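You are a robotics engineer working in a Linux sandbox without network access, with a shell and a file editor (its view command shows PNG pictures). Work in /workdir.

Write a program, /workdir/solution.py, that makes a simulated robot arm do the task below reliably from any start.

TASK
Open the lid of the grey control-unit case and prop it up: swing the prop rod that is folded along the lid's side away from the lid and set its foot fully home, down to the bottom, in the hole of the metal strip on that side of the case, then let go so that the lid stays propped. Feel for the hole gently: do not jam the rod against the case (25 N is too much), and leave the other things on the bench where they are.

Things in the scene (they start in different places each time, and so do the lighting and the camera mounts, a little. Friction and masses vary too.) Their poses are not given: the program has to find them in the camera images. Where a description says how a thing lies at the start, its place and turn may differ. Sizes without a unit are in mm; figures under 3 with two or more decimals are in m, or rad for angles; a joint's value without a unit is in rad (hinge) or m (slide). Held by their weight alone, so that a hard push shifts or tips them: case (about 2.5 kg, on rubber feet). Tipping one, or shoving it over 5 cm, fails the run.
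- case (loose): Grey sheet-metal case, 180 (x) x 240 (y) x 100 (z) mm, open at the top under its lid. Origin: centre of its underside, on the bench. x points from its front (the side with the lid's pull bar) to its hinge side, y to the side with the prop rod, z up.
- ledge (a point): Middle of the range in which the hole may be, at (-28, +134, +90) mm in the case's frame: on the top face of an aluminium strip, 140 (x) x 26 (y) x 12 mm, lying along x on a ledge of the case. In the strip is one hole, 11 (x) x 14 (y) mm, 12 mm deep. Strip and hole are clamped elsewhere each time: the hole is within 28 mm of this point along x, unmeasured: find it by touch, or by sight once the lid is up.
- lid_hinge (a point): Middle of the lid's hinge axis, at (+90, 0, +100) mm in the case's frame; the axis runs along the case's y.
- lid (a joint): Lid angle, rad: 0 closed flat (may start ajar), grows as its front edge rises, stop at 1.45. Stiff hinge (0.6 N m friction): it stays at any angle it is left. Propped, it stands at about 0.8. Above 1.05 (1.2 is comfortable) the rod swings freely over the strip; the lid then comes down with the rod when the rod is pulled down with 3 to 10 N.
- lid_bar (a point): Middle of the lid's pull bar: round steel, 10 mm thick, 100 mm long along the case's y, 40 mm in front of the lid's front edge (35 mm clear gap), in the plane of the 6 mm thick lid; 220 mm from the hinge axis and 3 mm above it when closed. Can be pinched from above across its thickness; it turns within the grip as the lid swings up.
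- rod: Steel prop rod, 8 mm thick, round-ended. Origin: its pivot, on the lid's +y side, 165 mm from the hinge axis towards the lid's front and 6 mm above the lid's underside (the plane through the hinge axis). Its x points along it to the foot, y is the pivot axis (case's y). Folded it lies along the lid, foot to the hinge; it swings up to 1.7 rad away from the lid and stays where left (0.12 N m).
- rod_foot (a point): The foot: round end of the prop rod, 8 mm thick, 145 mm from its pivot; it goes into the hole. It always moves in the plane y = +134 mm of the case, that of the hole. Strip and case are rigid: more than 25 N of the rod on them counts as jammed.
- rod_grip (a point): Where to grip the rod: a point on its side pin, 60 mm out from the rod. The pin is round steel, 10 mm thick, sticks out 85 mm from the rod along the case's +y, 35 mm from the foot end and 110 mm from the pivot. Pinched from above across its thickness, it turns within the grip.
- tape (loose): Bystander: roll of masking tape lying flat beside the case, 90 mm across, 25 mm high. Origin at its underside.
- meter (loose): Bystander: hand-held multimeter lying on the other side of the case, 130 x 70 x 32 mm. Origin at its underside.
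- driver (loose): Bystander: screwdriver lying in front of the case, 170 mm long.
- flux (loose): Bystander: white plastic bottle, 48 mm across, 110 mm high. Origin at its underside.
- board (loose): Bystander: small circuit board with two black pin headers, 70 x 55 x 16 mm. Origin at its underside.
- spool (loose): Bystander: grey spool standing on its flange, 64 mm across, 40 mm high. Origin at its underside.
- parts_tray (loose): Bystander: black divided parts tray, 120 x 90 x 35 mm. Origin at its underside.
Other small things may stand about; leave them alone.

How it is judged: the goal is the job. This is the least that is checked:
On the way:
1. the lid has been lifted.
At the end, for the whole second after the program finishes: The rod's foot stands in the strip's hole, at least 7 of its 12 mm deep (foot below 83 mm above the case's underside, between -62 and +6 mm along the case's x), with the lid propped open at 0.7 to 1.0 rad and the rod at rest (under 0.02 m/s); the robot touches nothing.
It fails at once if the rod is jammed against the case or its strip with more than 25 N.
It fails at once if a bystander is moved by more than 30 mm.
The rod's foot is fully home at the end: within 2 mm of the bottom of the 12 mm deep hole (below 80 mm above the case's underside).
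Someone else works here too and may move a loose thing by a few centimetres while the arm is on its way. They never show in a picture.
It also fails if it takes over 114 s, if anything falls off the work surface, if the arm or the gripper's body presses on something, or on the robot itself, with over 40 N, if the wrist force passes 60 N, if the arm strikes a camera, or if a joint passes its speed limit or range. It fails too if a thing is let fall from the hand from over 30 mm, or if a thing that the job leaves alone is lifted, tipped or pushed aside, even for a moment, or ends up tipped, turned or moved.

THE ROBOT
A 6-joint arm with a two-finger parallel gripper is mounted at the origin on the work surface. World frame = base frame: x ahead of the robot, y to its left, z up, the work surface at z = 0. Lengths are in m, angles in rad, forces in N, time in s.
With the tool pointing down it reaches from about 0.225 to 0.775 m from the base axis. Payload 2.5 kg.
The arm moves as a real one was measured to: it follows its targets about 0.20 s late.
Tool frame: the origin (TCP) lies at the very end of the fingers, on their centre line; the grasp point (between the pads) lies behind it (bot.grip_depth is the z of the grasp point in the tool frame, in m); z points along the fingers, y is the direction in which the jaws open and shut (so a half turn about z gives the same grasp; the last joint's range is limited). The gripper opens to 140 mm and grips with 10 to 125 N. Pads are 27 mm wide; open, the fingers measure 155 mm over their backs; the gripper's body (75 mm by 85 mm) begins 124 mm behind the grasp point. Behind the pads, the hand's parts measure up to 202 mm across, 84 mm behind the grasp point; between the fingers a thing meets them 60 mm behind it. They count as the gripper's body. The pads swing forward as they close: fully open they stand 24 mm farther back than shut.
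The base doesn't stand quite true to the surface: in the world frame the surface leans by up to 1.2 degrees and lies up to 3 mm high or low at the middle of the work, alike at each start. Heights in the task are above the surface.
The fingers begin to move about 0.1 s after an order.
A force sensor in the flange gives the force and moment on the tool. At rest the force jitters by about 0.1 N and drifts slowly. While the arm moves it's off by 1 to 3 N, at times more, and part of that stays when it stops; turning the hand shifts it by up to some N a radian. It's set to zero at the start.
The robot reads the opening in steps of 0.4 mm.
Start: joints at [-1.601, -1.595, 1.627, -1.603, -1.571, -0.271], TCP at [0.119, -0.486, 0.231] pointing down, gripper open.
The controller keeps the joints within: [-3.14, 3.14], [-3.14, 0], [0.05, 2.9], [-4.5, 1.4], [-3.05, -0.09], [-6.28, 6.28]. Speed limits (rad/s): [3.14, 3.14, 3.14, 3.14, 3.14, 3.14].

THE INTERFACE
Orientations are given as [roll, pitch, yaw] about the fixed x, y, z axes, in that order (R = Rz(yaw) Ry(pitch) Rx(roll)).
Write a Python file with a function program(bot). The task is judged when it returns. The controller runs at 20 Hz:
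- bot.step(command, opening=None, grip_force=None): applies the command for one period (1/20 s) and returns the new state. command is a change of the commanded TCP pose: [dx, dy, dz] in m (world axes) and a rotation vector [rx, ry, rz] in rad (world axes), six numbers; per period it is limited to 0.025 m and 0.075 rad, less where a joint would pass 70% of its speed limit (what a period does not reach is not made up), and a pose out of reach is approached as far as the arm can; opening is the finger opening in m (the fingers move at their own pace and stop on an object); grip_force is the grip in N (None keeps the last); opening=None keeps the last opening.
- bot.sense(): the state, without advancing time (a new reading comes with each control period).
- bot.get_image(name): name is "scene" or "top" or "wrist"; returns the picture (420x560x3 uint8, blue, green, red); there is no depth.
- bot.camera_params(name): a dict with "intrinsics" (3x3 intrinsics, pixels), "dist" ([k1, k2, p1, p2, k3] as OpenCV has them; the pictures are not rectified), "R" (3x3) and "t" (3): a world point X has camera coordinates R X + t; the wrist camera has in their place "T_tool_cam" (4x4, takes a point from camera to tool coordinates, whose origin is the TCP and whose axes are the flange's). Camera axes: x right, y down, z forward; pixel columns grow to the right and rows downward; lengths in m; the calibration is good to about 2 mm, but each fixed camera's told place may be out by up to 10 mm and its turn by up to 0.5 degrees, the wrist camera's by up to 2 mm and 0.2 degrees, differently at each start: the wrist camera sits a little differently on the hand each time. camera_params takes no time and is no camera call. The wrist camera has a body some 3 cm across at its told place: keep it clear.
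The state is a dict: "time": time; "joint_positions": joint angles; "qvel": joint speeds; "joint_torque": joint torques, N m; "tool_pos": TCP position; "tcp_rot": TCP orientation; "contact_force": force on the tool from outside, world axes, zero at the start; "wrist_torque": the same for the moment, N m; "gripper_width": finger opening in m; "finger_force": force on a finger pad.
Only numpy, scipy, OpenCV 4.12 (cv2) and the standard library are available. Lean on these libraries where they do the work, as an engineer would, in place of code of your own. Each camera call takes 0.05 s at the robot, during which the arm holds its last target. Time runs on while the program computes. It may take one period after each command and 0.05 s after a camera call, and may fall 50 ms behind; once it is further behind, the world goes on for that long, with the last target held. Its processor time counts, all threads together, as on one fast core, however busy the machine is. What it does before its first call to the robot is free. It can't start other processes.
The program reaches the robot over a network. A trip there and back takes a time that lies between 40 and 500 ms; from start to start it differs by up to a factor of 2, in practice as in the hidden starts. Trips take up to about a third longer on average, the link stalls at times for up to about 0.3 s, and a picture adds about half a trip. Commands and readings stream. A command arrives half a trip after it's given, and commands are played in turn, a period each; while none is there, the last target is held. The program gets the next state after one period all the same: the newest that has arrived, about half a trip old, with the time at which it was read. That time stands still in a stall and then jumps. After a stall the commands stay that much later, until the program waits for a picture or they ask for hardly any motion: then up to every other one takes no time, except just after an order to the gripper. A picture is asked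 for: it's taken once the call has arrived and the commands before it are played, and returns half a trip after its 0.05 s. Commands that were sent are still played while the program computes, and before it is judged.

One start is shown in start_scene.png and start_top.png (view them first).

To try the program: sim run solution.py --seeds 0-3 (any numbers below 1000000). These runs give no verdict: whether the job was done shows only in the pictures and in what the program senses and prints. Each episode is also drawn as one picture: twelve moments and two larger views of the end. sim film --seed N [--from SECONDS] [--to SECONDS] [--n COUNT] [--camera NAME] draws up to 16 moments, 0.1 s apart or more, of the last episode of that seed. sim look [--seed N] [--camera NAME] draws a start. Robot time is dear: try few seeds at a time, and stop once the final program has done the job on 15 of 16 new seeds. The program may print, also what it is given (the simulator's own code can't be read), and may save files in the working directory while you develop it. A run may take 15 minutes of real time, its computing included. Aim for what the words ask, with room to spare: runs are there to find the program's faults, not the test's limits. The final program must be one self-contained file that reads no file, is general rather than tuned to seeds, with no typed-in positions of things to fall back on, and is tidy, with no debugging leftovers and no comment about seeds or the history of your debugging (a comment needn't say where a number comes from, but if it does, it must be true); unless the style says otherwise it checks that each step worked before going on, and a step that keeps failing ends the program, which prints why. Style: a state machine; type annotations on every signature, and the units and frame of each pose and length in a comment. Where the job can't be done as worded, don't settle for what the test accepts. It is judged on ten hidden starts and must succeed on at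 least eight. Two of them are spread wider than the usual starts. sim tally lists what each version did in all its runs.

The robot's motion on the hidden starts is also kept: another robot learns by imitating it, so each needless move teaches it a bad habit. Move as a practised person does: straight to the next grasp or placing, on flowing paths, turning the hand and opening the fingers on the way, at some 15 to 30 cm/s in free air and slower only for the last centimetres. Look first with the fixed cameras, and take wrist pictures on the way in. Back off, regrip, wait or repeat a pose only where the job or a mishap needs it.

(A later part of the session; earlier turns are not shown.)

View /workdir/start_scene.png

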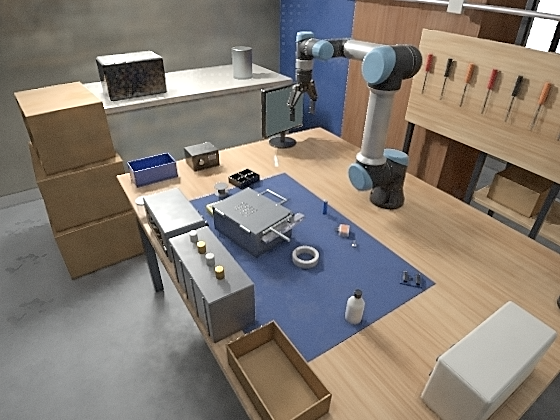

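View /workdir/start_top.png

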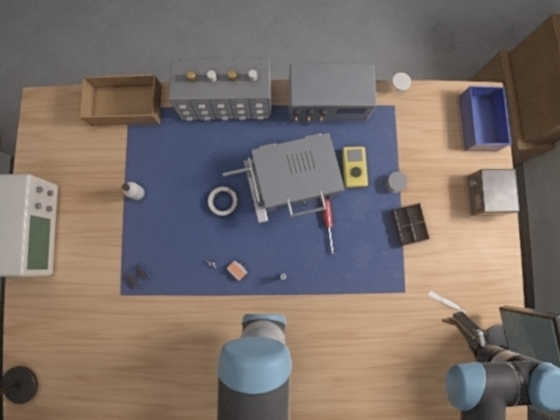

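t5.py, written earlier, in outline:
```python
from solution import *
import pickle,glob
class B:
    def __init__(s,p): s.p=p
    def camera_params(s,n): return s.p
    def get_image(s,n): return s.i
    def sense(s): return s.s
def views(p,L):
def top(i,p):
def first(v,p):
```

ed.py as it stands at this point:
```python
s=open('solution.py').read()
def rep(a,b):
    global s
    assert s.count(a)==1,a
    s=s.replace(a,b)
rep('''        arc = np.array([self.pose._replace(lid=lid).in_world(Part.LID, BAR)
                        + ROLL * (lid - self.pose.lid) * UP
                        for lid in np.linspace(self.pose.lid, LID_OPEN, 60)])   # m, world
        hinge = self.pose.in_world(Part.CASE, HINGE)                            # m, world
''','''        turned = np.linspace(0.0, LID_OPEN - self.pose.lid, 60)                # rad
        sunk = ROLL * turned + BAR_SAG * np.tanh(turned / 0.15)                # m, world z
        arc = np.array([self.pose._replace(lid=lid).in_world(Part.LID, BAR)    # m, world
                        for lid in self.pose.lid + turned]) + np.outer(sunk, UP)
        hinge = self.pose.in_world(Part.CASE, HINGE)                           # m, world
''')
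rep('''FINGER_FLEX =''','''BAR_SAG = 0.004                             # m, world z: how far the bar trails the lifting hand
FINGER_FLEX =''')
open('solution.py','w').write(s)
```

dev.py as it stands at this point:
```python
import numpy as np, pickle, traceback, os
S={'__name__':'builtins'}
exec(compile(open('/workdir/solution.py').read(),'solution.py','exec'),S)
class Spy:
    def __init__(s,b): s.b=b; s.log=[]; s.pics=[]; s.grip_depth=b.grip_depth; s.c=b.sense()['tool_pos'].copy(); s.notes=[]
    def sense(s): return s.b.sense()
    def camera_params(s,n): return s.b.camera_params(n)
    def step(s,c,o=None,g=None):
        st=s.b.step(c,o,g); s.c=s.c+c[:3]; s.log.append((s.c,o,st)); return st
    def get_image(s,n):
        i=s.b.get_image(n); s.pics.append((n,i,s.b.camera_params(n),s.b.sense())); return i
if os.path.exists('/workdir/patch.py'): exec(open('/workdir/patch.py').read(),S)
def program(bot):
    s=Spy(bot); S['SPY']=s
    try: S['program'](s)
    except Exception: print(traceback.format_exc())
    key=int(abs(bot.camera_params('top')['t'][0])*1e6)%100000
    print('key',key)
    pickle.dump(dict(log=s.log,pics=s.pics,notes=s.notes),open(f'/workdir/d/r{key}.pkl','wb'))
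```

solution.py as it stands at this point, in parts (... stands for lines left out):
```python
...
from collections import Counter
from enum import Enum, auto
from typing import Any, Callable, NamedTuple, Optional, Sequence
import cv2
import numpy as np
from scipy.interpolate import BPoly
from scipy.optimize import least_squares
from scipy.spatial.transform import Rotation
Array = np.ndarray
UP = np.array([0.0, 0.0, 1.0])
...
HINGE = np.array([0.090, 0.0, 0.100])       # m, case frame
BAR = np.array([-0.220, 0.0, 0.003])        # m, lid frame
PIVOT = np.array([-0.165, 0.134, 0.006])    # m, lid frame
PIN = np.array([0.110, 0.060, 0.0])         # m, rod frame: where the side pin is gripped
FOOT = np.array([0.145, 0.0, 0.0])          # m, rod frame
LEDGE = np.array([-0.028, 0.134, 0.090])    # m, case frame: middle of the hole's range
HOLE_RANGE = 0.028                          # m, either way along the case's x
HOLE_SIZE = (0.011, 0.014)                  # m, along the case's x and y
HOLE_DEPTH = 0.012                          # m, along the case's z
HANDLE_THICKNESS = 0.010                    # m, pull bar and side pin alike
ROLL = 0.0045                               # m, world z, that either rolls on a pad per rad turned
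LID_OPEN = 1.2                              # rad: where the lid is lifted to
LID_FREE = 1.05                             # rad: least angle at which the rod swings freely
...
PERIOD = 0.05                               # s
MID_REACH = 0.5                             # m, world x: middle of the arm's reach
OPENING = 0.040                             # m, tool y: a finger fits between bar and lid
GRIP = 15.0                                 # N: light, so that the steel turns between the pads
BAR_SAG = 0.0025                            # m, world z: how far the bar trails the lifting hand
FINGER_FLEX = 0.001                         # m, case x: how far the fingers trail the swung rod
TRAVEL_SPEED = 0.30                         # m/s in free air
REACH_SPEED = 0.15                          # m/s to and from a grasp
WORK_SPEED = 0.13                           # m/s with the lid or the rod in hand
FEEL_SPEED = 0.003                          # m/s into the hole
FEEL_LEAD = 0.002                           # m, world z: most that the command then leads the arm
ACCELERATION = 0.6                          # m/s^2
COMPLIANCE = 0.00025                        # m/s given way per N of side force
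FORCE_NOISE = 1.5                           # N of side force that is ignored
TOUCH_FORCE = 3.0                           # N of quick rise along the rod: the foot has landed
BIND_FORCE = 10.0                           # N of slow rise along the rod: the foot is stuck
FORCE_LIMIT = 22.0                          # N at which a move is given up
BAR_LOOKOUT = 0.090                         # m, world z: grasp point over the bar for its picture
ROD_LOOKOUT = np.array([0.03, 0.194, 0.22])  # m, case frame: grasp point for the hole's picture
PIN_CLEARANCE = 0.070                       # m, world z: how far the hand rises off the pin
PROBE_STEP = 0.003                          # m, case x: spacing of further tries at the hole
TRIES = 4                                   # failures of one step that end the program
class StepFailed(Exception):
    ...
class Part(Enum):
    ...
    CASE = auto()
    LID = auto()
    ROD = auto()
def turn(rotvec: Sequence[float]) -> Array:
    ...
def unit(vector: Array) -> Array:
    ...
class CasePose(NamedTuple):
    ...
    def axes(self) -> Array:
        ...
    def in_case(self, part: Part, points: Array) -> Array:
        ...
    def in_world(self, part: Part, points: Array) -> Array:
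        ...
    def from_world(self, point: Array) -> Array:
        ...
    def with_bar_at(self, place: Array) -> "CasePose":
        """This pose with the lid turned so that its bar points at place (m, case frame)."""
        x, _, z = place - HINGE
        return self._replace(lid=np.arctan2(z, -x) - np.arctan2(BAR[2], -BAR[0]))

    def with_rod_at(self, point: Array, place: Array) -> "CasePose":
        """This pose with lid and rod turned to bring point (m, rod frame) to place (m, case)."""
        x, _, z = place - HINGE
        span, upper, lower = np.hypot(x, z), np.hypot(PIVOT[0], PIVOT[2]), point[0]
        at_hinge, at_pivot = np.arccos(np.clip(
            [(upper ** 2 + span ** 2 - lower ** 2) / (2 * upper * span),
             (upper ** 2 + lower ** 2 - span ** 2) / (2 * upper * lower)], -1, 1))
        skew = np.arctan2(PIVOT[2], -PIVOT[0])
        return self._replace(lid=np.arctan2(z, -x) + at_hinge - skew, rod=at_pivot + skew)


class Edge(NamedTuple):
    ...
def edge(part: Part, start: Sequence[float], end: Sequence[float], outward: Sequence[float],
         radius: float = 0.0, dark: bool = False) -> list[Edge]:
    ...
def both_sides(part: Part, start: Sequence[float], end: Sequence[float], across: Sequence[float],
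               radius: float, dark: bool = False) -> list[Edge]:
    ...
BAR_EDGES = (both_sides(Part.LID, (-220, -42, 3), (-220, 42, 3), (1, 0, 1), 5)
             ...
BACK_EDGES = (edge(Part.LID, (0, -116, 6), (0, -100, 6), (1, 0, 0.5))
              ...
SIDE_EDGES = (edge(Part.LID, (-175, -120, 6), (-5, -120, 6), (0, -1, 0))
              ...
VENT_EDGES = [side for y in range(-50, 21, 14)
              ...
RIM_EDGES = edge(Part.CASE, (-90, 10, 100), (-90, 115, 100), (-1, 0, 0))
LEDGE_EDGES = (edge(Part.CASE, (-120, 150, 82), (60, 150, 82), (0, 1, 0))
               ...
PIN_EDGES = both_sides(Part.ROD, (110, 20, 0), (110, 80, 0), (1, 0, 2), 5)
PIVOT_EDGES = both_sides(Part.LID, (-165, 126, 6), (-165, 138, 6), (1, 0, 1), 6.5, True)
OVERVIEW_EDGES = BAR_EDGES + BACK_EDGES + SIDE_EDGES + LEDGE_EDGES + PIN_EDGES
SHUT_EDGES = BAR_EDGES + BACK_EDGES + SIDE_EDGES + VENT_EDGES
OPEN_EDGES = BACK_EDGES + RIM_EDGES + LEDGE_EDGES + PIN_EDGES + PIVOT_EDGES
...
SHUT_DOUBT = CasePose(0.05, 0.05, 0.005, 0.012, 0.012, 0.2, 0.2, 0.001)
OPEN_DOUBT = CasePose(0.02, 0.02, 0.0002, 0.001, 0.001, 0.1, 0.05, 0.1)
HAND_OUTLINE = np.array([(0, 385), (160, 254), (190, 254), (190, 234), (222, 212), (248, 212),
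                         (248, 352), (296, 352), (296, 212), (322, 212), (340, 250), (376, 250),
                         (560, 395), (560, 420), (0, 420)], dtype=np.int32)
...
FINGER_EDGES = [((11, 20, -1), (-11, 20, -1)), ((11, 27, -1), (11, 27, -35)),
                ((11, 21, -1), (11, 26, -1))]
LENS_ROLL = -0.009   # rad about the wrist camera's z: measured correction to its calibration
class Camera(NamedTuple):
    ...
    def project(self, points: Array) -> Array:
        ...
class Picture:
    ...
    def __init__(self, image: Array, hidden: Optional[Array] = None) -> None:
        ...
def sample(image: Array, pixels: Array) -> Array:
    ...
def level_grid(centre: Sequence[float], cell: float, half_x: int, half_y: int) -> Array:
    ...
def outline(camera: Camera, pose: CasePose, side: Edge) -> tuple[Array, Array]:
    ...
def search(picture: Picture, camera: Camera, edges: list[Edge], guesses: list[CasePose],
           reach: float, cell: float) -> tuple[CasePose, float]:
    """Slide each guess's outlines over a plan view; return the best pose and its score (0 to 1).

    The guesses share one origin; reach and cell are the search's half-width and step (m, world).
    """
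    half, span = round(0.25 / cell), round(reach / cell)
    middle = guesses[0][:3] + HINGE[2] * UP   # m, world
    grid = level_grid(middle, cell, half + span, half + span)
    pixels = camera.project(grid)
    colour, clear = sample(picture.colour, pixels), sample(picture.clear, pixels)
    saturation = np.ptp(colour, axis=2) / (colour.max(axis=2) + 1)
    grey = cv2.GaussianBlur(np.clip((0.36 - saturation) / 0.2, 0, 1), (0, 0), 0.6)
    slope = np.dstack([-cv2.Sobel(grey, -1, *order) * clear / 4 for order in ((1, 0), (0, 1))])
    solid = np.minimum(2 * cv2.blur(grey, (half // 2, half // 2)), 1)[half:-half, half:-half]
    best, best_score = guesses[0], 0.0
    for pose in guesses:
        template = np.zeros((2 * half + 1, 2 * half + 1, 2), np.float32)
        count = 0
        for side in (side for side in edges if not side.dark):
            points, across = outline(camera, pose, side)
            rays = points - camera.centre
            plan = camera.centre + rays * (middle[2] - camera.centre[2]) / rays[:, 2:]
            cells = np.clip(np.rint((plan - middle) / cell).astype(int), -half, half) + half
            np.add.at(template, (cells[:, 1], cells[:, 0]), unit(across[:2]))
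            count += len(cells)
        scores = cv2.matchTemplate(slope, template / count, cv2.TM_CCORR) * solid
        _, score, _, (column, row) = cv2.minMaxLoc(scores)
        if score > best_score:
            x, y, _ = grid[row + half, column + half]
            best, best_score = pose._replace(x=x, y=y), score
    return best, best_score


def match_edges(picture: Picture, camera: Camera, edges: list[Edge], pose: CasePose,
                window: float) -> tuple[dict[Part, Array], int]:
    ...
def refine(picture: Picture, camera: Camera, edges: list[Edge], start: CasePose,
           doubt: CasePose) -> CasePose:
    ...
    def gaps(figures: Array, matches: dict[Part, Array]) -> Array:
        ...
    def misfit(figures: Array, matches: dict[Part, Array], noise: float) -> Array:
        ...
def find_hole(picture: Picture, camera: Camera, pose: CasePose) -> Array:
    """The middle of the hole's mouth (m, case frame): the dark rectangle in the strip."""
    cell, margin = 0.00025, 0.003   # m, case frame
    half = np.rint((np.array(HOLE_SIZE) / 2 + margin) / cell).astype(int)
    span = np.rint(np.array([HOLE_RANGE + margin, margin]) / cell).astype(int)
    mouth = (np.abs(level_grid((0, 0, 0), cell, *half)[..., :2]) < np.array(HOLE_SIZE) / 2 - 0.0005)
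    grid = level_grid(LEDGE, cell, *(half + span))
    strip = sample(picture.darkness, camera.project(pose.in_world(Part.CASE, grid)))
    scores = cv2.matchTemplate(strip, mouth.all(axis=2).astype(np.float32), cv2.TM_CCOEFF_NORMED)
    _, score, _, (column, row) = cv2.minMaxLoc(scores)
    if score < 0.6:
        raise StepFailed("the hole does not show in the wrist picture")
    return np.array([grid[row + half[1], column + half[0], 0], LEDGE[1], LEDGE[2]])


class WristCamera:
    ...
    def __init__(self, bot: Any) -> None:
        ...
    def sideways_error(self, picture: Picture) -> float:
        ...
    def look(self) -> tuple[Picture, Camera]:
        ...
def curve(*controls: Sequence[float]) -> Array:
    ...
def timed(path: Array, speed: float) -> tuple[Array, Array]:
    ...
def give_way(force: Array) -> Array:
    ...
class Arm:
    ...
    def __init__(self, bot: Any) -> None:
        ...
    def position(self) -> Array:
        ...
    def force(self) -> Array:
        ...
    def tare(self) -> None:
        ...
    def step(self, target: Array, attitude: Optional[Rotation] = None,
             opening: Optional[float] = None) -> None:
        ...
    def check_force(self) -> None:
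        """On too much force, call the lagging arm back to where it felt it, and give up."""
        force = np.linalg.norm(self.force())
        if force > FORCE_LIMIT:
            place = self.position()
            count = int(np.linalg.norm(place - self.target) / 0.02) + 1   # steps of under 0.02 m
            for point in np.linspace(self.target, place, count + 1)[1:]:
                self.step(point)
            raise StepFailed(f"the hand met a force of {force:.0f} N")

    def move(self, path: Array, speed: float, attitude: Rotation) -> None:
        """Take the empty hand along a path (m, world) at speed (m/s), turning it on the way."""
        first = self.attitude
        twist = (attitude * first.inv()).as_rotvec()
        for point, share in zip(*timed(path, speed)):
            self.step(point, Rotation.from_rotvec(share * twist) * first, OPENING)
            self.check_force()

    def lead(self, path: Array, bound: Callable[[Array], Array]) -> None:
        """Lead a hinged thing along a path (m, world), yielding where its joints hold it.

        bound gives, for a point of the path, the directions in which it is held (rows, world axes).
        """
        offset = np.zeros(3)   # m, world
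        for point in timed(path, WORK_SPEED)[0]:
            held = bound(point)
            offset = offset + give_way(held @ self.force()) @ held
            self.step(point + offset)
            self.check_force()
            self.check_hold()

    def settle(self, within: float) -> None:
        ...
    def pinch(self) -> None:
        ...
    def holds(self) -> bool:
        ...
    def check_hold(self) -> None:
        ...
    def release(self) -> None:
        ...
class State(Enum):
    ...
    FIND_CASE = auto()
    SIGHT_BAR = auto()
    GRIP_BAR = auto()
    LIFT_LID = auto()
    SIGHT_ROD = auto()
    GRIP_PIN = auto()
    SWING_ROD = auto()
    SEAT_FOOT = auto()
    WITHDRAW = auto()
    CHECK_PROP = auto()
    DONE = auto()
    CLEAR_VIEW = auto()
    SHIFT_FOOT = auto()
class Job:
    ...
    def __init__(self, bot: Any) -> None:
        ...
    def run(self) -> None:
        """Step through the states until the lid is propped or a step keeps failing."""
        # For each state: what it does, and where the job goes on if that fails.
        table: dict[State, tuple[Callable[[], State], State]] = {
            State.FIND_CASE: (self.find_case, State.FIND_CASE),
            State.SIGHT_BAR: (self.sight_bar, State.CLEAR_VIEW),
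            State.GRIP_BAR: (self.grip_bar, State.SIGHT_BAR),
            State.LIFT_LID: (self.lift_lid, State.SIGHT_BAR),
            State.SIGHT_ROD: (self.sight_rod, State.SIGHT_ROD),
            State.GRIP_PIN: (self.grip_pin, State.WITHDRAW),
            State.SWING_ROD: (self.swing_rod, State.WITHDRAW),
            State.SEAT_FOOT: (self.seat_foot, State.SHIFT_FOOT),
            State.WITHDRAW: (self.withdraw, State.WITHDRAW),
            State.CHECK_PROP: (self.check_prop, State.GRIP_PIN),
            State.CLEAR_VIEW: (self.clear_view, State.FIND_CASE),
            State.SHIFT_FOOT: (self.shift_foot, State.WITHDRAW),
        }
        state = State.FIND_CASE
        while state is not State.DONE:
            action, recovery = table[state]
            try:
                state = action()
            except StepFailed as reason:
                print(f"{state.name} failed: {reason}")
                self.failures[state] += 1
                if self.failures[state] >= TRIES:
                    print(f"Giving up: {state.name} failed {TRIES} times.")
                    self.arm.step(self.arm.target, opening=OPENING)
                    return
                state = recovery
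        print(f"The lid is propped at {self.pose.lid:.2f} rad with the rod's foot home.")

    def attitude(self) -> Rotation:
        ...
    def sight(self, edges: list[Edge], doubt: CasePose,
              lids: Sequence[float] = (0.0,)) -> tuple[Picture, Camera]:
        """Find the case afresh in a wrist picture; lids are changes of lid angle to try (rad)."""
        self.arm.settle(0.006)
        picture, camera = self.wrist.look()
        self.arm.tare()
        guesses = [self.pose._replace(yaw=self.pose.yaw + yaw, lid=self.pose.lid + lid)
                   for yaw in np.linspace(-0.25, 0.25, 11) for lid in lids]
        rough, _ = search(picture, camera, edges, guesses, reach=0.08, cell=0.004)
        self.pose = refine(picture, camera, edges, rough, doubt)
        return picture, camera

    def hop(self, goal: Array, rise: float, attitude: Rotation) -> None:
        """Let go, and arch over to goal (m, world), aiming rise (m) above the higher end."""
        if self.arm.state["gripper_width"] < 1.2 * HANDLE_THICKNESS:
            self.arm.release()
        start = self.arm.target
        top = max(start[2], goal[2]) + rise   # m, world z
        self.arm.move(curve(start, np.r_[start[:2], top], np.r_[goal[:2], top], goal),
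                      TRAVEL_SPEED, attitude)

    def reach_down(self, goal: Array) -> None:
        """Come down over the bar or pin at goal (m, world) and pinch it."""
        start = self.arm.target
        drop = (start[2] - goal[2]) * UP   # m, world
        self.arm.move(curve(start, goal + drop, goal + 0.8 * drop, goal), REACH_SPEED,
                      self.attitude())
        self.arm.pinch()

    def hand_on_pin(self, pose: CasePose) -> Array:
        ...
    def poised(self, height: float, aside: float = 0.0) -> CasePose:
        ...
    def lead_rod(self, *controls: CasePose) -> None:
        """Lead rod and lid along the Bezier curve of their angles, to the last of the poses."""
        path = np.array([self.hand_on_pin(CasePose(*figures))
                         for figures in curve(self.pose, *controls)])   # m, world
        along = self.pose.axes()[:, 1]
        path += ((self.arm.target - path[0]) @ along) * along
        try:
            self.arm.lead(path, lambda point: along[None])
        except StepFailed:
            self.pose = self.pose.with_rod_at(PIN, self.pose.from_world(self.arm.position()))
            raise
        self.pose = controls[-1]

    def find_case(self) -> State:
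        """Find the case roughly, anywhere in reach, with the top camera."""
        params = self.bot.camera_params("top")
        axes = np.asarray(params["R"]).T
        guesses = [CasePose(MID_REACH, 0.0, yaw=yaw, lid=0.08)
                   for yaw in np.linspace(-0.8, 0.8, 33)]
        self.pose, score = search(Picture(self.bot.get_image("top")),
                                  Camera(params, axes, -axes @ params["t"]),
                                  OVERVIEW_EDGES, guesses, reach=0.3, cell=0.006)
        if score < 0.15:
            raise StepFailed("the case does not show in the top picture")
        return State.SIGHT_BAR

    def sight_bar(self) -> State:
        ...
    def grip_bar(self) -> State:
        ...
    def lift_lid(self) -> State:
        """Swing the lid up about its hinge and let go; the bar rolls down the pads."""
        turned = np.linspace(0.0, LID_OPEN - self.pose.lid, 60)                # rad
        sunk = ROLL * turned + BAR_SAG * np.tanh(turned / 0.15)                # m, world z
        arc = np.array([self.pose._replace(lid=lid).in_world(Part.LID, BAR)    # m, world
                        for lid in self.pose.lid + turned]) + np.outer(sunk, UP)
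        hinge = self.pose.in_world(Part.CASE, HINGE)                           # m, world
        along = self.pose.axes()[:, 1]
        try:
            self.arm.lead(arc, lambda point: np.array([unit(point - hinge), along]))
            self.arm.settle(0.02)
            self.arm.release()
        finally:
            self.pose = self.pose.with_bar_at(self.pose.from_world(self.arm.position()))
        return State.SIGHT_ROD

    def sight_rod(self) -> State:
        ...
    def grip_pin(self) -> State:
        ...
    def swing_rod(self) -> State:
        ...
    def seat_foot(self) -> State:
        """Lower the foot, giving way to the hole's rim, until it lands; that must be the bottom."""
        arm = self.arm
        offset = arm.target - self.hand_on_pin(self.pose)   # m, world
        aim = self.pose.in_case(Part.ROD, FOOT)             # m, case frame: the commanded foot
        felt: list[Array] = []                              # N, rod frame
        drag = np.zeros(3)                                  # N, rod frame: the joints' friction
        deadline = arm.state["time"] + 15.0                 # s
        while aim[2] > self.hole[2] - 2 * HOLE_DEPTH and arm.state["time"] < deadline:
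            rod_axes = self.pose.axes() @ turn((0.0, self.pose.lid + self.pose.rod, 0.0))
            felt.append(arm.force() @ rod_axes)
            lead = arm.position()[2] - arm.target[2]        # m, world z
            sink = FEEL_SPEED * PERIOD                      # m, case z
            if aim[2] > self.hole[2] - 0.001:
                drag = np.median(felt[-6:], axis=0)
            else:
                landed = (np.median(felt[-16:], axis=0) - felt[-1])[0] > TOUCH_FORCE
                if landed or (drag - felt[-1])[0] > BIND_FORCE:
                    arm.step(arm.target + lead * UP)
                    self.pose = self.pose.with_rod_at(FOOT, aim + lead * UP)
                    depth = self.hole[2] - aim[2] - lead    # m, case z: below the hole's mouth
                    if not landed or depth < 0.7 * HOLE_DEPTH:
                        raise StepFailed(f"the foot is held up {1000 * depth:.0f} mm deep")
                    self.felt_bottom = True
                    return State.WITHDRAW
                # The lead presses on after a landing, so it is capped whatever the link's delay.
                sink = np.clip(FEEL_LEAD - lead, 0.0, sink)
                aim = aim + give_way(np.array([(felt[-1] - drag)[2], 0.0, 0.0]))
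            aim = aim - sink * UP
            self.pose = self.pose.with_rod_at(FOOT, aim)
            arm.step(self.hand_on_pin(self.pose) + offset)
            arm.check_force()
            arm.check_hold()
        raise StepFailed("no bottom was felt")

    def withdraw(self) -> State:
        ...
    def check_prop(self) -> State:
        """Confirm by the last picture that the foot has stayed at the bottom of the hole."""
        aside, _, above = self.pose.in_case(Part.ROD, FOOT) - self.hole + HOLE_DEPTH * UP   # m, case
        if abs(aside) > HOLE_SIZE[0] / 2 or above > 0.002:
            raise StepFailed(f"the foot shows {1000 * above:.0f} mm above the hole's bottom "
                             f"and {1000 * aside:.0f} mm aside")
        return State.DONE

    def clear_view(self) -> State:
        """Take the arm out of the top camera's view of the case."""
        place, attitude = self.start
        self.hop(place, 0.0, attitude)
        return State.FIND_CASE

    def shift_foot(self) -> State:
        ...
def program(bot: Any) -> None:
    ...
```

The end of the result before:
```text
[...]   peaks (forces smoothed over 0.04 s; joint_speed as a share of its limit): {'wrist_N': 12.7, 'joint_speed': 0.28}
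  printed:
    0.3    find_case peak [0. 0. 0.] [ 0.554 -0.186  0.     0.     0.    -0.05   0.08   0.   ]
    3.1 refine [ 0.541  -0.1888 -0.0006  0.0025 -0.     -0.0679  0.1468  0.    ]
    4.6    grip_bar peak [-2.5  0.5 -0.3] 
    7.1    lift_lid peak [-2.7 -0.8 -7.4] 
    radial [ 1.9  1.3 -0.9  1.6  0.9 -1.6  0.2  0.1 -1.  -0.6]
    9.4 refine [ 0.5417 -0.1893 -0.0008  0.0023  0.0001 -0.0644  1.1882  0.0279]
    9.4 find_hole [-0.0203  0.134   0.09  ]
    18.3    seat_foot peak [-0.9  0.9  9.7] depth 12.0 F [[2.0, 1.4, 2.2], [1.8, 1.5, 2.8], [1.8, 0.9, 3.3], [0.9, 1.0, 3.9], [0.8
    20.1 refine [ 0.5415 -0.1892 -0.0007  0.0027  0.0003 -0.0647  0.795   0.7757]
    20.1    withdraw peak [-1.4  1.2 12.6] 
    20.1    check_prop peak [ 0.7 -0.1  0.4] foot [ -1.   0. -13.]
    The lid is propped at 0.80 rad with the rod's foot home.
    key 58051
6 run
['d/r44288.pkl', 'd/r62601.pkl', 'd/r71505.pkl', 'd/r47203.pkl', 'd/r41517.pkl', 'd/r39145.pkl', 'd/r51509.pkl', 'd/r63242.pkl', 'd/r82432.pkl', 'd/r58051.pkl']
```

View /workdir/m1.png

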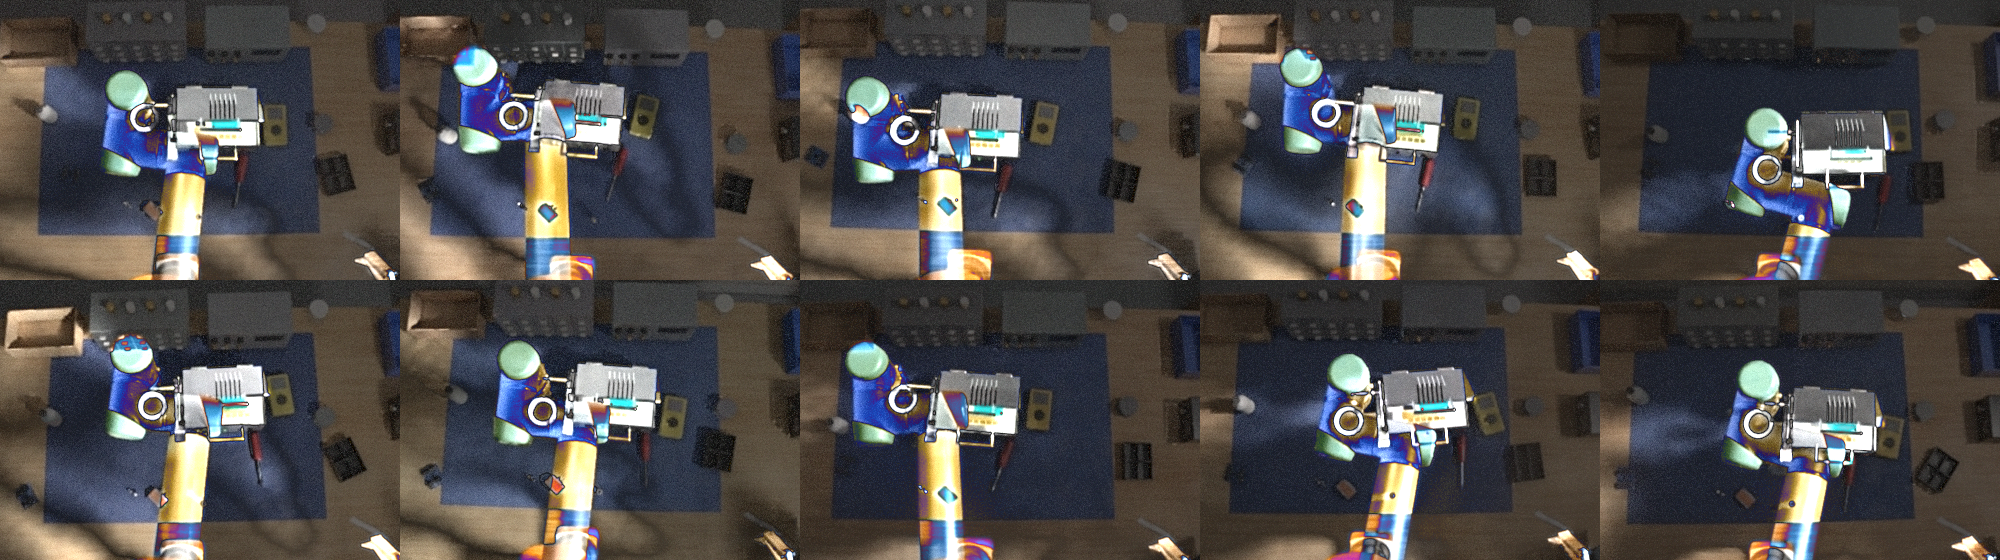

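```bash
cd /workdir; cat > t7.py <<'E'
from t5 import *
import solution,os
np.set_printoptions(precision=1)
rng=np.random.default_rng(0)
mt=cv2.minMaxLoc; last=[]
def spy(a): r=mt(a); last.append(r[1]); return r
cv2.minMaxLoc=spy
def S(v,E,p,D,lids=(0,)):
    r,_=search(*v,E,[p._replace(yaw=p.yaw+y,lid=p.lid+l) for y in np.linspace(-.25,.25,11) for l in lids],.08,.004); return refine(*v,E,r,D)
def pert(p): return p._replace(x=p.x+rng.uniform(-.05,.05),y=p.y+rng.uniform(-.05,.05),yaw=p.yaw+rng.uniform(-.2,.2))
for f in sorted(glob.glob('d/r*')):
    P=pickle.load(open(f,'rb'))['pics']; W=[(q[1],q[3]) for q in P if q[0]=='wrist']
    if '81069' in f: continue
    V=views(P[1][2],W); t,s=top(*P[0][1:3])
    im=P[0][1].copy(); pp=P[0][2]; a=pp['R'].T; cam=Camera(pp,a,-a@pp['t'])
    poly=cam.project(t.in_world(Part.CASE,np.array([[-.15,-.14,.1],[.11,-.14,.1],[.11,.23,.1],[-.15,.23,.1]]))).astype(np.int32); cv2.fillPoly(im,[poly],np.median(im[230:260,160:220].reshape(-1,3),0).tolist())
    fs=top(im,pp)[1]
    p=first(V[0],t); bar=lambda q:q.in_world(Part.LID,BAR)*1000
    nb=S(V[0],BAR_EDGES+SIDE_EDGES+VENT_EDGES,t,SHUT_DOUBT,(-.03,.12))
    e1=[];e2=[]
    q=S(V[1],OPEN_EDGES,p._replace(lid=1.2),OPEN_DOUBT); h=q.in_world(Part.CASE,find_hole(*V[1],q)); hs=last[-1]
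    for k in range(6):
        try: e1.append(np.linalg.norm(bar(S(V[0],SHUT_EDGES,pert(t),SHUT_DOUBT,(-.03,.12)))-bar(p)))
        except StepFailed: e1.append(99)
        try:
            r=S(V[1],OPEN_EDGES,pert(p)._replace(lid=1.2+rng.uniform(-.02,.02)),OPEN_DOUBT); e2.append(1000*np.array([np.linalg.norm(r.in_world(Part.ROD,PIN)-q.in_world(Part.ROD,PIN)),np.linalg.norm(r.in_world(Part.CASE,find_hole(*V[1],r))-h)]))
        except StepFailed: e2.append([99,99])
    print(f,f'top {s:.2f} false {fs:.2f} hole {hs:.2f} noback',bar(nb)-bar(p),f'{nb.lid-p.lid:.3f}','pert',round(max(e1),1),np.max(e2,0))
E
python3 t7.py
```

```text
d/r36603.pkl top 0.54 false 0.21 hole 0.91 noback [-0.  0.  0.] 0.000 pert 0.0 [0. 0.]
d/r39145.pkl top 0.39 false 0.16 hole 0.86 noback [ 0.1 -0.1 -1. ] -0.006 pert 0.0 [0.1 0.1]
d/r40835.pkl top 0.54 false 0.15 hole 0.84 noback [-0.1  0.   0.4] 0.004 pert 0.1 [0. 0.]
d/r41517.pkl top 0.42 false 0.11 hole 0.88 noback [ 0.1 -0.1 -1.3] -0.007 pert 0.0 [0.  0.2]
d/r42765.pkl top 0.38 false 0.14 hole 0.84 noback [ 0.1 -0.  -0.8] -0.005 pert 0.0 [0. 0.]
d/r44288.pkl top 0.34 false 0.13 hole 0.87 noback [-0.1 -0.1 -0.1] 0.001 pert 0.0 [0. 0.]
d/r47203.pkl top 0.38 false 0.15 hole 0.85 noback [-0.  -0.1 -0.6] -0.001 pert 0.0 [0. 0.]
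d/r49929.pkl top 0.49 false 0.15 hole 0.84 noback [ 0.  -0.1 -1. ] -0.005 pert 0.0 [0. 0.]
d/r51509.pkl top 0.57 false 0.15 hole 0.85 noback [-0.3 -0.1 -0.4] -0.002 pert 0.3 [0.1 0. ]
d/r54455.pkl top 0.43 false 0.13 hole 0.83 noback [ 0.1 -0.  -1. ] -0.006 pert 0.0 [0.1 0. ]
d/r55262.pkl top 0.59 false 0.17 hole 0.87 noback [-0.1  0.  -0. ] 0.001 pert 0.0 [0. 0.]
d/r57642.pkl top 0.46 false 0.14 hole 0.86 noback [ 0.1 -0.  -1. ] -0.005 pert 0.0 [0. 0.]
d/r58051.pkl top 0.30 false 0.12 hole 0.84 noback [-0.  -0.1 -0.9] -0.004 pert 0.0 [0. 0.]
d/r61752.pkl top 0.41 false 0.14 hole 0.90 noback [ 0.   0.  -0.7] -0.004 pert 0.0 [0. 0.]
d/r62601.pkl top 0.54 false 0.16 hole 0.90 noback [ 0.1 -0.  -0.3] -0.002 pert 0.0 [0.2 0. ]
d/r63242.pkl top 0.54 false 0.15 hole 0.86 noback [-0.  -0.2 -0.1] 0.001 pert 0.1 [0. 0.]
d/r71505.pkl top 0.46 false 0.16 hole 0.79 noback [-0.  -0.  -0.1] -0.000 pert 0.0 [0.1 0.2]
d/r73600.pkl top 0.41 false 0.15 hole 0.83 noback [ 0.1 -0.  -0.8] -0.005 pert 0.1 [0. 0.]
d/r77162.pkl top 0.30 false 0.11 hole 0.91 noback [ 0.2 -0.1 -0.5] -0.003 pert 0.1 [0.3 0. ]
d/r82432.pkl top 0.41 false 0.14 hole 0.82 noback [ 0.  -0.1 -0.9] -0.005 pert 0.0 [0. 0.]
d/r89346.pkl top 0.53 false 0.12 hole 0.85 noback [ 0.  -0.1 -1. ] -0.006 pert 0.1 [0. 0.]
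```

```bash
cd /workdir; cat > ed.py <<'E'
s=open('solution.py').read()
def rep(a,b):
    global s
    assert s.count(a)==1,a
    s=s.replace(a,b)
rep('''    def lead(self, path: Array, bound: Callable[[Array], Array]) -> None:
        """Lead a hinged thing along a path (m, world), yielding where its joints hold it.

        bound gives, for a point of the path, the directions in which it is held (rows, world axes).
''','''    def lead(self, path: Array, axis: Array, hinge: Optional[Array] = None) -> None:
        """Lead a hinged thing along a path (m, world), yielding where its joints hold it.

        That is along their axis (unit vector, world), and to and from a fixed hinge (m, world).
''')
rep('held = bound(point)','held = np.array([axis] if hinge is None else [axis, unit(point - hinge)])')
rep('lambda point: along[None]','along')
rep('''        hinge = self.pose.in_world(Part.CASE, HINGE)                           # m, world
        along = self.pose.axes()[:, 1]
''','')
rep('lambda point: np.array([unit(point - hinge), along])','self.pose.axes()[:, 1], self.pose.in_world(Part.CASE, HINGE)')
rep('''        aside, _, above = self.pose.in_case(Part.ROD, FOOT) - self.hole + HOLE_DEPTH * UP   # m, case
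        if abs(aside) > HOLE_SIZE[0] / 2 or above > 0.002:
            raise StepFailed(f"the foot shows {1000 * above:.0f} mm above the hole's bottom "
                             f"and {1000 * aside:.0f} mm aside")
''','''        aside, _, depth = self.hole - self.pose.in_case(Part.ROD, FOOT)   # m, case frame
        seen = (f"the picture puts the lid at {self.pose.lid:.2f} rad and the foot "
                f"{1000 * depth:.1f} mm deep, {1000 * abs(aside):.1f} mm off the hole's middle")
        if abs(aside) > HOLE_SIZE[0] / 2 or depth < HOLE_DEPTH - 0.001:
            raise StepFailed(seen)
        print(f"Propped: the bottom was felt, and {seen}.")
''')
rep('''        print(f"The lid is propped at {self.pose.lid:.2f} rad with the rod's foot home.")
''','')
rep('''    mouth = (np.abs(level_grid((0, 0, 0), cell, *half)[..., :2]) < np.array(HOLE_SIZE) / 2 - 0.0005)
    grid = level_grid(LEDGE, cell, *(half + span))
''','''    mouth = np.abs(level_grid((0, 0, 0), cell, *half)[..., :2]) < np.array(HOLE_SIZE) / 2 - 0.0005
    grid = level_grid(LEDGE, cell, *(half + span))   # m, case frame
''')
rep('''    grid = level_grid(middle, cell, half + span, half + span)
''','''    grid = level_grid(middle, cell, half + span, half + span)   # m, world
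''')
rep('''        rough, _ = search(picture, camera, edges, guesses, reach=0.08, cell=0.004)
''','''        rough, _ = search(picture, camera, edges, guesses, reach=0.08, cell=0.004)   # m, world
''')
rep('reach=0.3, cell=0.006)\n','reach=0.3, cell=0.006)   # m, world\n')
rep('''            place = self.position()
''','''            place = self.position()                                       # m, world
''')
s=s.replace('''        start = self.arm.target
''','''        start = self.arm.target   # m, world
''')
rep('place, attitude = self.start\n','place, attitude = self.start   # m, world; tool to world\n')
rep('''        x, _, z = place - HINGE
        span,''','''        x, _, z = place - HINGE
        # The triangle of hinge, pivot and point: its sides (m, case x-z plane) and angles (rad).
        span,''')
open('solution.py','w').write(s)
E
python3 ed.py; awk 'length>100{print FILENAME": "FNR}' solution.py; python3 -m pyflakes solution.py; cp patch_fault.py patch.py; sim run dev.py --seeds 8-9 | grep -v sideways | cut -c1-250
```

```text
seed 8: ran (22.57 s, 0.46 s of it while the program computed)
  peaks (forces smoothed over 0.04 s; joint_speed as a share of its limit): {'wrist_N': 12.84, 'joint_speed': 0.25}
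  printed:
    FAULT 0
    0.3    find_case peak [0. 0. 0.] [ 0.566 -0.012  0.     0.     0.     0.2    0.08   0.   ]
    3.8 refine [ 0.5619 -0.0084 -0.0008 -0.0028 -0.      0.1762  0.0665  0.    ]
    5.5    grip_bar peak [ 2.5 -1.3 -0.3] 
    8.2    lift_lid peak [-11.1  -0.2  -0. ] 
    10.5 refine [ 0.5622 -0.008  -0.0009 -0.003   0.0001  0.1788  1.1849  0.0257]
    10.5 find_hole [-0.007  0.134  0.09 ]
    12.2    grip_pin peak [-1.7 -0.   1.9] 
    13.1    swing_rod peak [ 4.1  0.6 -3.9] 
    19.2    seat_foot peak [-1.8  1.1  9.2] depth 12.1 F [[1.0, -0.1, 4.0], [0.3, 1.1, 4.5], [-0.2, 0.8, 4.8], [-1.7, 0.6, 6.1], [-3.0, 0.2, 5.9], [-1.8, 0.8, 6.1], [-1.1, 1.1, 4.6], [-0.4, 0.6, 4.7], [-1.4, 0.6, 7.5]]
    21.2 refine [ 0.5618 -0.0082 -0.0009 -0.0028  0.0004  0.1781  0.784   0.6668]
    21.2    withdraw peak [-1.3  0.3 14.6] 
    Propped: the bottom was felt, and the picture puts the lid at 0.78 rad and the foot 13.2 mm deep, 1.2 mm off the hole's middle.
    21.2    check_prop peak [ 0.7 -0.3  0.8] foot [ -1.2   0.  -13.2]
    key 89346
seed 9: ran (27.78 s, 0.47 s of it while the program computed)
  peaks (forces smoothed over 0.04 s; joint_speed as a share of its limit): {'wrist_N': 12.59, 'joint_speed': 0.29}
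  printed:
    FAULT 1
    0.4    find_case peak [0. 0. 0.] [ 0.596 -0.102  0.     0.     0.     0.05   0.08   0.   ]
    3.3 refine [ 0.5814 -0.1108  0.     -0.0001  0.0002  0.0322  0.1113  0.    ]
    4.9    grip_bar peak [-5.4  0.4  1.4] 
    7.5    lift_lid peak [-1.2  0.3 -8.1] 
    9.8 refine [ 0.5818 -0.1113 -0.0001 -0.0003  0.0003  0.0361  1.1923  0.0051]
    9.8 find_hole [-0.0208  0.134   0.09  ]
    11.4    grip_pin peak [-2.8 -0.6  2.4] 
    12.5    swing_rod peak [3.4 0.1 3.9] 
    14.5    seat_foot peak [1.1 1.3 7.1] depth 11.9 F [[2.4, 1.0, 1.4], [1.6, 1.3, 1.8], [1.6, 1.6, 5.1]]
    SEAT_FOOT failed: the foot is held up 2 mm deep
    14.8    shift_foot peak [ 0.9  1.3 10.7] 
    17.2    seat_foot peak [ 0.7  2.7 -9.8] depth 11.9 F [[1.2, 1.7, -9.1], [0.9, 1.7, 1.4], [1.6, 1.3, 0.9]]
    SEAT_FOOT failed: the foot is held up 2 mm deep
    17.6    shift_foot peak [-0.1  1.8 10.7] 
    24.4    seat_foot peak [-2.3  1.7 -9.1] depth 12.0 F [[-1.9, 1.9, -8.5], [-0.7, 1.6, 2.4], [1.0, 1.5, 2.4], [0.9, 1.5, 2.4], [2.1, 1.5, 5.2], [4.2, 1.8, 3.7], [3.3, 2.1, 3.4], [1.9, 1.6, 3.0], [2.3, 1.5, 3.6], [0.9, 1.3, 7.0]]
    26.4 refine [ 0.5813 -0.1113  0.      0.      0.0005  0.0384  0.7928  0.7814]
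    26.4    withdraw peak [ 0.4  1.2 13.4] 
    Propped: the bottom was felt, and the picture puts the lid at 0.79 rad and the foot 13.3 mm deep, 4.7 mm off the hole's middle.
    26.4    check_prop peak [ 1.  -0.   0.2] foot [  4.7   0.  -13.3]
    key 42765
seed 8 drawn, picture: /workdir/pics/film_60_8.png
seed 9 drawn, picture: /workdir/pics/film_60_9.png
2 run
```

```bash
cd /workdir; python3 - <<'E'
s=open('solution.py').read()
s=s.replace('''                    self.felt_bottom = True
''','''                    self.felt_bottom = True
                    self.hole[0] = aim[0]                   # touch overrules sight
''').replace("mm off the hole's middle\")","mm from where it was set\")")
open('solution.py','w').write(s)
E
awk 'length>100{print FILENAME": "FNR}' solution.py; sim run solution.py --seeds 1000-1007; sim run solution.py --seeds 1008-1015; sim tally | tail -4
```

```text
seed 1000: ran (23.51 s, 0.42 s of it while the program computed)
  peaks (forces smoothed over 0.04 s; joint_speed as a share of its limit): {'wrist_N': 11.08, 'joint_speed': 0.3}
  printed:
    Propped: the bottom was felt, and the picture puts the lid at 0.79 rad and the foot 13.1 mm deep, 0.3 mm from where it was set.
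seed 1001: ran (22.22 s, 0.42 s of it while the program computed)
  peaks (forces smoothed over 0.04 s; joint_speed as a share of its limit): {'wrist_N': 14.83, 'joint_speed': 0.22}
  printed:
    Propped: the bottom was felt, and the picture puts the lid at 0.77 rad and the foot 13.3 mm deep, 0.0 mm from where it was set.
seed 1002: ran (22.24 s, 0.42 s of it while the program computed)
  peaks (forces smoothed over 0.04 s; joint_speed as a share of its limit): {'wrist_N': 13.76, 'joint_speed': 0.27}
  printed:
    Propped: the bottom was felt, and the picture puts the lid at 0.78 rad and the foot 13.5 mm deep, 0.8 mm from where it was set.
seed 1003: ran (21.44 s, 0.43 s of it while the program computed)
  peaks (forces smoothed over 0.04 s; joint_speed as a share of its limit): {'wrist_N': 13.02, 'joint_speed': 0.25}
  printed:
    Propped: the bottom was felt, and the picture puts the lid at 0.78 rad and the foot 14.0 mm deep, 1.9 mm from where it was set.
seed 1004: ran (22.49 s, 0.39 s of it while the program computed)
  peaks (forces smoothed over 0.04 s; joint_speed as a share of its limit): {'wrist_N': 11.62, 'joint_speed': 0.27}
  printed:
    Propped: the bottom was felt, and the picture puts the lid at 0.78 rad and the foot 13.1 mm deep, 0.6 mm from where it was set.
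seed 1005: ran (23.52 s, 0.41 s of it while the program computed)
  peaks (forces smoothed over 0.04 s; joint_speed as a share of its limit): {'wrist_N': 13.07, 'joint_speed': 0.24}
  printed:
    Propped: the bottom was felt, and the picture puts the lid at 0.79 rad and the foot 13.4 mm deep, 1.5 mm from where it was set.
seed 1006: ran (23.78 s, 0.42 s of it while the program computed)
  peaks (forces smoothed over 0.04 s; joint_speed as a share of its limit): {'wrist_N': 13.04, 'joint_speed': 0.23}
  printed:
    Propped: the bottom was felt, and the picture puts the lid at 0.76 rad and the foot 13.6 mm deep, 1.4 mm from where it was set.
seed 1007: ran (21.53 s, 0.42 s of it while the program computed)
  peaks (forces smoothed over 0.04 s; joint_speed as a share of its limit): {'wrist_N': 13.03, 'joint_speed': 0.29}
  printed:
    Propped: the bottom was felt, and the picture puts the lid at 0.79 rad and the foot 13.6 mm deep, 0.9 mm from where it was set.
seed 1000 drawn, picture: /workdir/pics/film_68_1000.png
seed 1001 drawn, picture: /workdir/pics/film_68_1001.png
seed 1002 drawn, picture: /workdir/pics/film_68_1002.png
seed 1003 drawn, picture: /workdir/pics/film_68_1003.png
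seed 1004 drawn, picture: /workdir/pics/film_68_1004.png
seed 1005 drawn, picture: /workdir/pics/film_68_1005.png
seed 1006 drawn, picture: /workdir/pics/film_68_1006.png
seed 1007 drawn, picture: /workdir/pics/film_68_1007.png
8 run
seed 1008: ran (22.67 s, 0.42 s of it while the program computed)
  peaks (forces smoothed over 0.04 s; joint_speed as a share of its limit): {'wrist_N': 13.85, 'joint_speed': 0.26}
  printed:
    Propped: the bottom was felt, and the picture puts the lid at 0.77 rad and the foot 13.8 mm deep, 0.2 mm from where it was set.
seed 1009: ran (21.72 s, 0.41 s of it while the program computed)
  peaks (forces smoothed over 0.04 s; joint_speed as a share of its limit): {'wrist_N': 11.19, 'joint_speed': 0.25}
  printed:
    Propped: the bottom was felt, and the picture puts the lid at 0.79 rad and the foot 13.5 mm deep, 0.9 mm from where it was set.
seed 1010: ran (21.82 s, 0.42 s of it while the program computed)
  peaks (forces smoothed over 0.04 s; joint_speed as a share of its limit): {'wrist_N': 13.55, 'joint_speed': 0.22}
  printed:
    Propped: the bottom was felt, and the picture puts the lid at 0.78 rad and the foot 13.5 mm deep, 1.1 mm from where it was set.
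seed 1011: ran (23.55 s, 0.39 s of it while the program computed)
  peaks (forces smoothed over 0.04 s; joint_speed as a share of its limit): {'wrist_N': 12.51, 'joint_speed': 0.32}
  printed:
    Propped: the bottom was felt, and the picture puts the lid at 0.77 rad and the foot 13.2 mm deep, 0.3 mm from where it was set.
seed 1012: ran (21.72 s, 0.4 s of it while the program computed)
  peaks (forces smoothed over 0.04 s; joint_speed as a share of its limit): {'wrist_N': 13.19, 'joint_speed': 0.24}
  printed:
    Propped: the bottom was felt, and the picture puts the lid at 0.79 rad and the foot 13.3 mm deep, 0.6 mm from where it was set.
seed 1013: ran (22.73 s, 0.41 s of it while the program computed)
  peaks (forces smoothed over 0.04 s; joint_speed as a share of its limit): {'wrist_N': 13.56, 'joint_speed': 0.27}
  printed:
    Propped: the bottom was felt, and the picture puts the lid at 0.79 rad and the foot 13.2 mm deep, 0.4 mm from where it was set.
seed 1014: ran (21.79 s, 0.42 s of it while the program computed)
  peaks (forces smoothed over 0.04 s; joint_speed as a share of its limit): {'wrist_N': 11.62, 'joint_speed': 0.23}
  printed:
    Propped: the bottom was felt, and the picture puts the lid at 0.79 rad and the foot 13.6 mm deep, 1.8 mm from where it was set.
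seed 1015: ran (22.86 s, 0.44 s of it while the program computed)
  peaks (forces smoothed over 0.04 s; joint_speed as a share of its limit): {'wrist_N': 10.91, 'joint_speed': 0.28}
  printed:
    Propped: the bottom was felt, and the picture puts the lid at 0.76 rad and the foot 13.4 mm deep, 0.1 mm from where it was set.
seed 1008 drawn, picture: /workdir/pics/film_76_1008.png
seed 1009 drawn, picture: /workdir/pics/film_76_1009.png
seed 1010 drawn, picture: /workdir/pics/film_76_1010.png
seed 1011 drawn, picture: /workdir/pics/film_76_1011.png
seed 1012 drawn, picture: /workdir/pics/film_76_1012.png
seed 1013 drawn, picture: /workdir/pics/film_76_1013.png
seed 1014 drawn, picture: /workdir/pics/film_76_1014.png
seed 1015 drawn, picture: /workdir/pics/film_76_1015.png
8 run
version 2, grab.py: 24 runs, on seeds 0-23; peak wrist force 0 N, highest fall 0 mm, largest shift of a thing to be left alone 0 mm
version 3, ex1.py: 4 runs, on seeds 0-3; peak wrist force 0 N, highest fall 0 mm, largest shift of a thing to be left alone 0 mm
version 4, dev.py: 30 runs, on seeds 0-21; peak wrist force 23 N, highest fall 0 mm, largest shift of a thing to be left alone 0 mm
version 5, solution.py as it stands: 16 runs, on seeds 1000-1015; peak wrist force 15 N, highest fall 0 mm, largest shift of a thing to be left alone 0 mm
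```

```bash
cd /workdir; python3 - <<'E'
import cv2,glob,numpy as np
I=[cv2.resize(cv2.imread(f)[760:940,190:390],None,fx=2.2,fy=2.2,interpolation=cv2.INTER_CUBIC) for f in sorted(glob.glob('pics/film_*_10??.png'))]
cv2.imwrite('pics/ends.png',np.vstack([np.hstack(I[i:i+4]) for i in range(0,16,4)]))
E
mkdir -p dev; mv d coarse.py dev.py ed.py ex1.py grab.py m.py m2.py mont.py m1.png m2.png patch*.py pl.py t?.py vis0.py dev/; grep -nE "open\(|seed|lambda|print" solution.py; ls
```

View /workdir/pics/ends.png

```text
581:                print(f"{state.name} failed: {reason}")
584:                    print(f"Giving up: {state.name} failed {TRIES} times.")
762:        print(f"Propped: the bottom was felt, and {seen}.")
dev
pics
solution.py
start_scene.png
start_top.png
```

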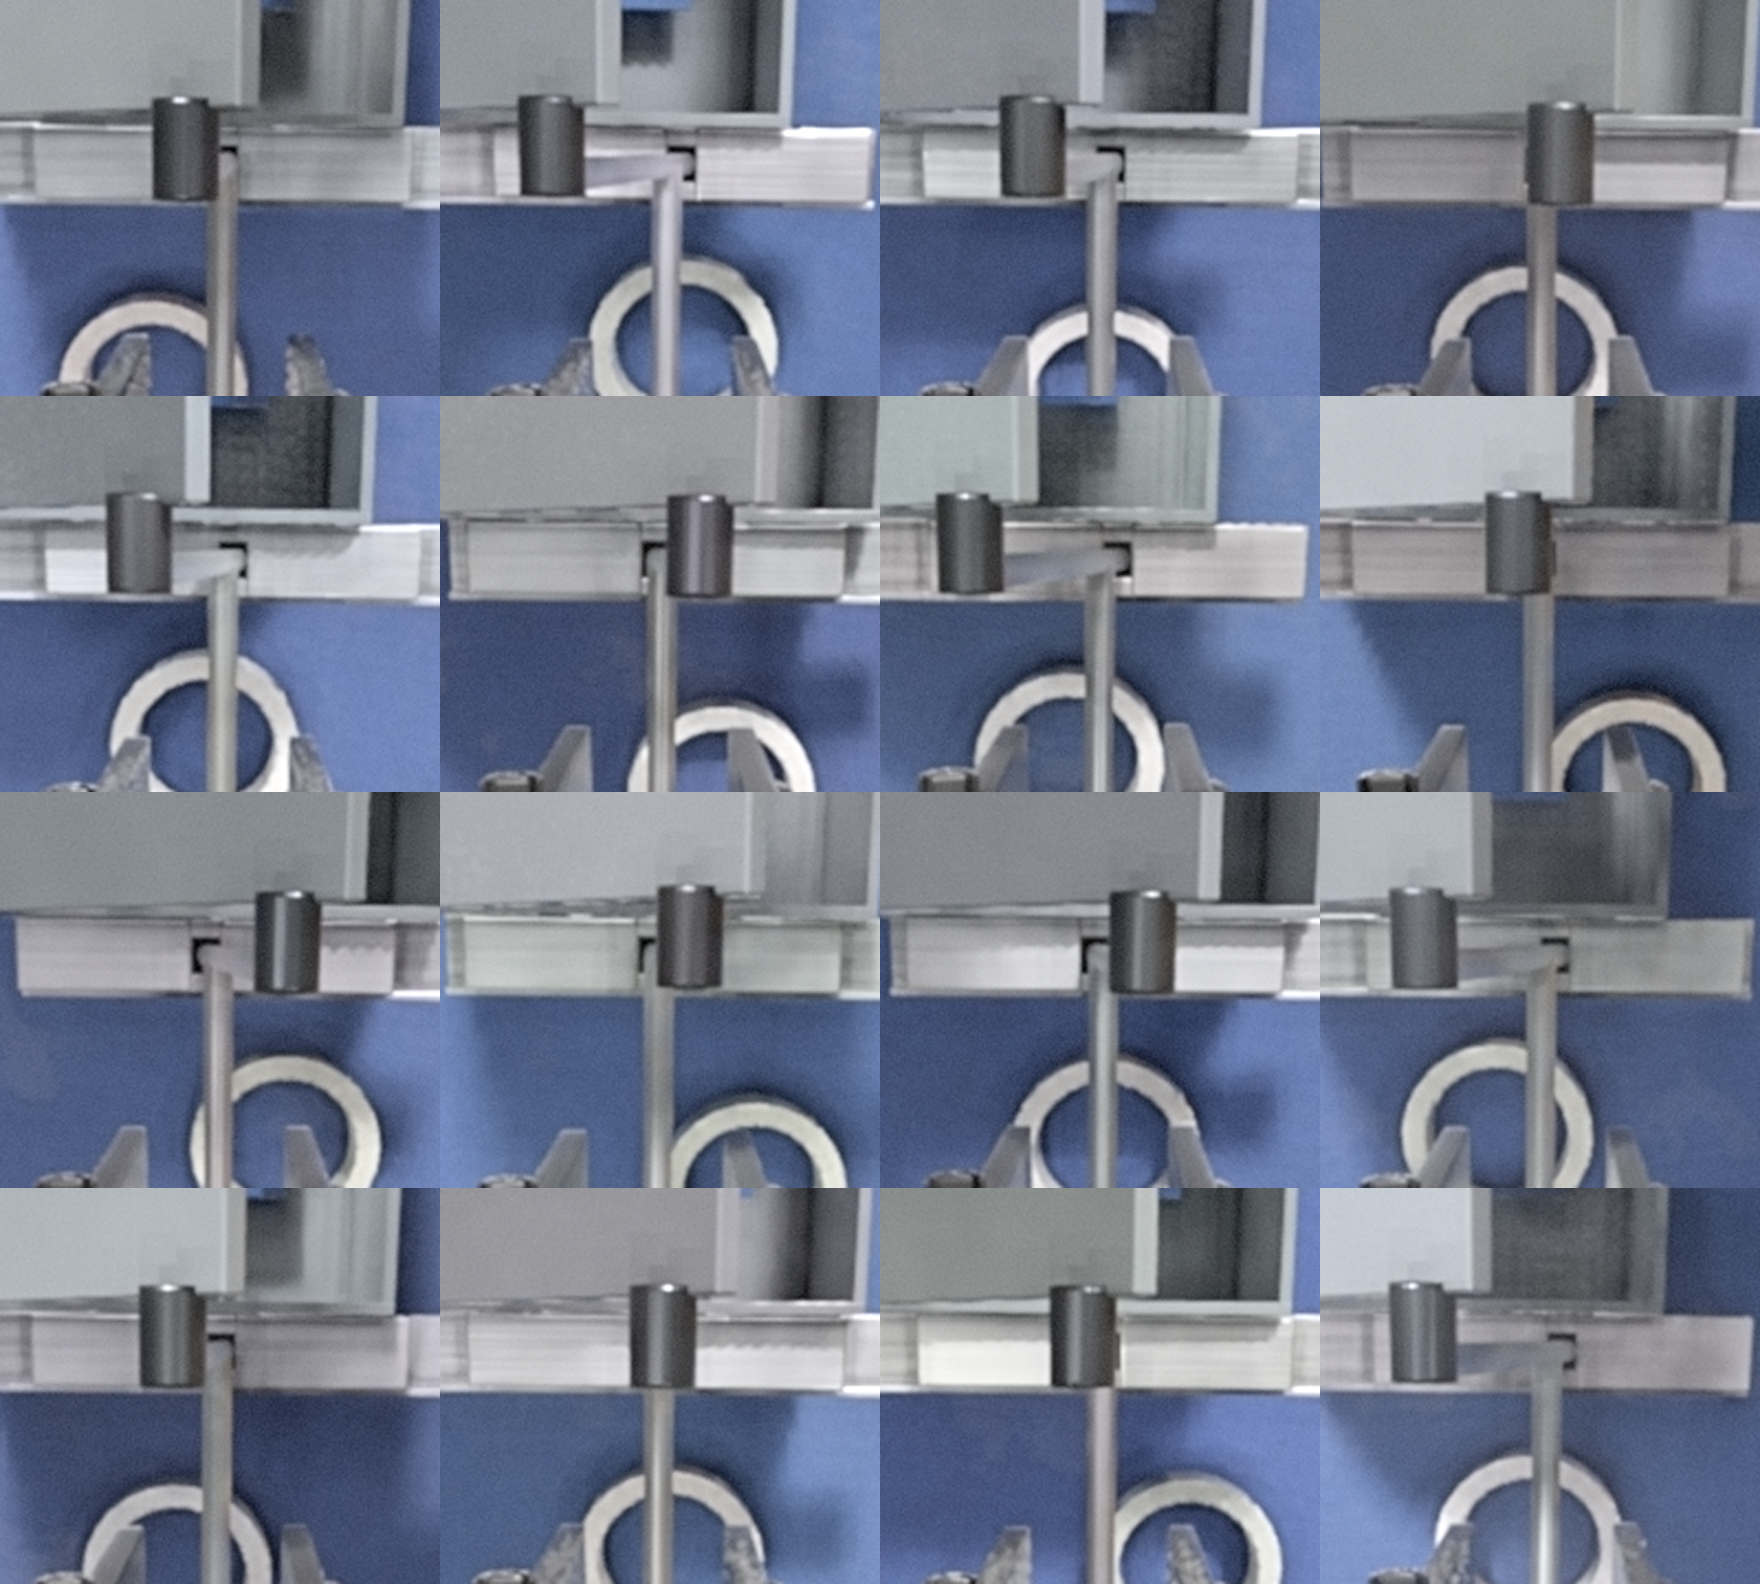

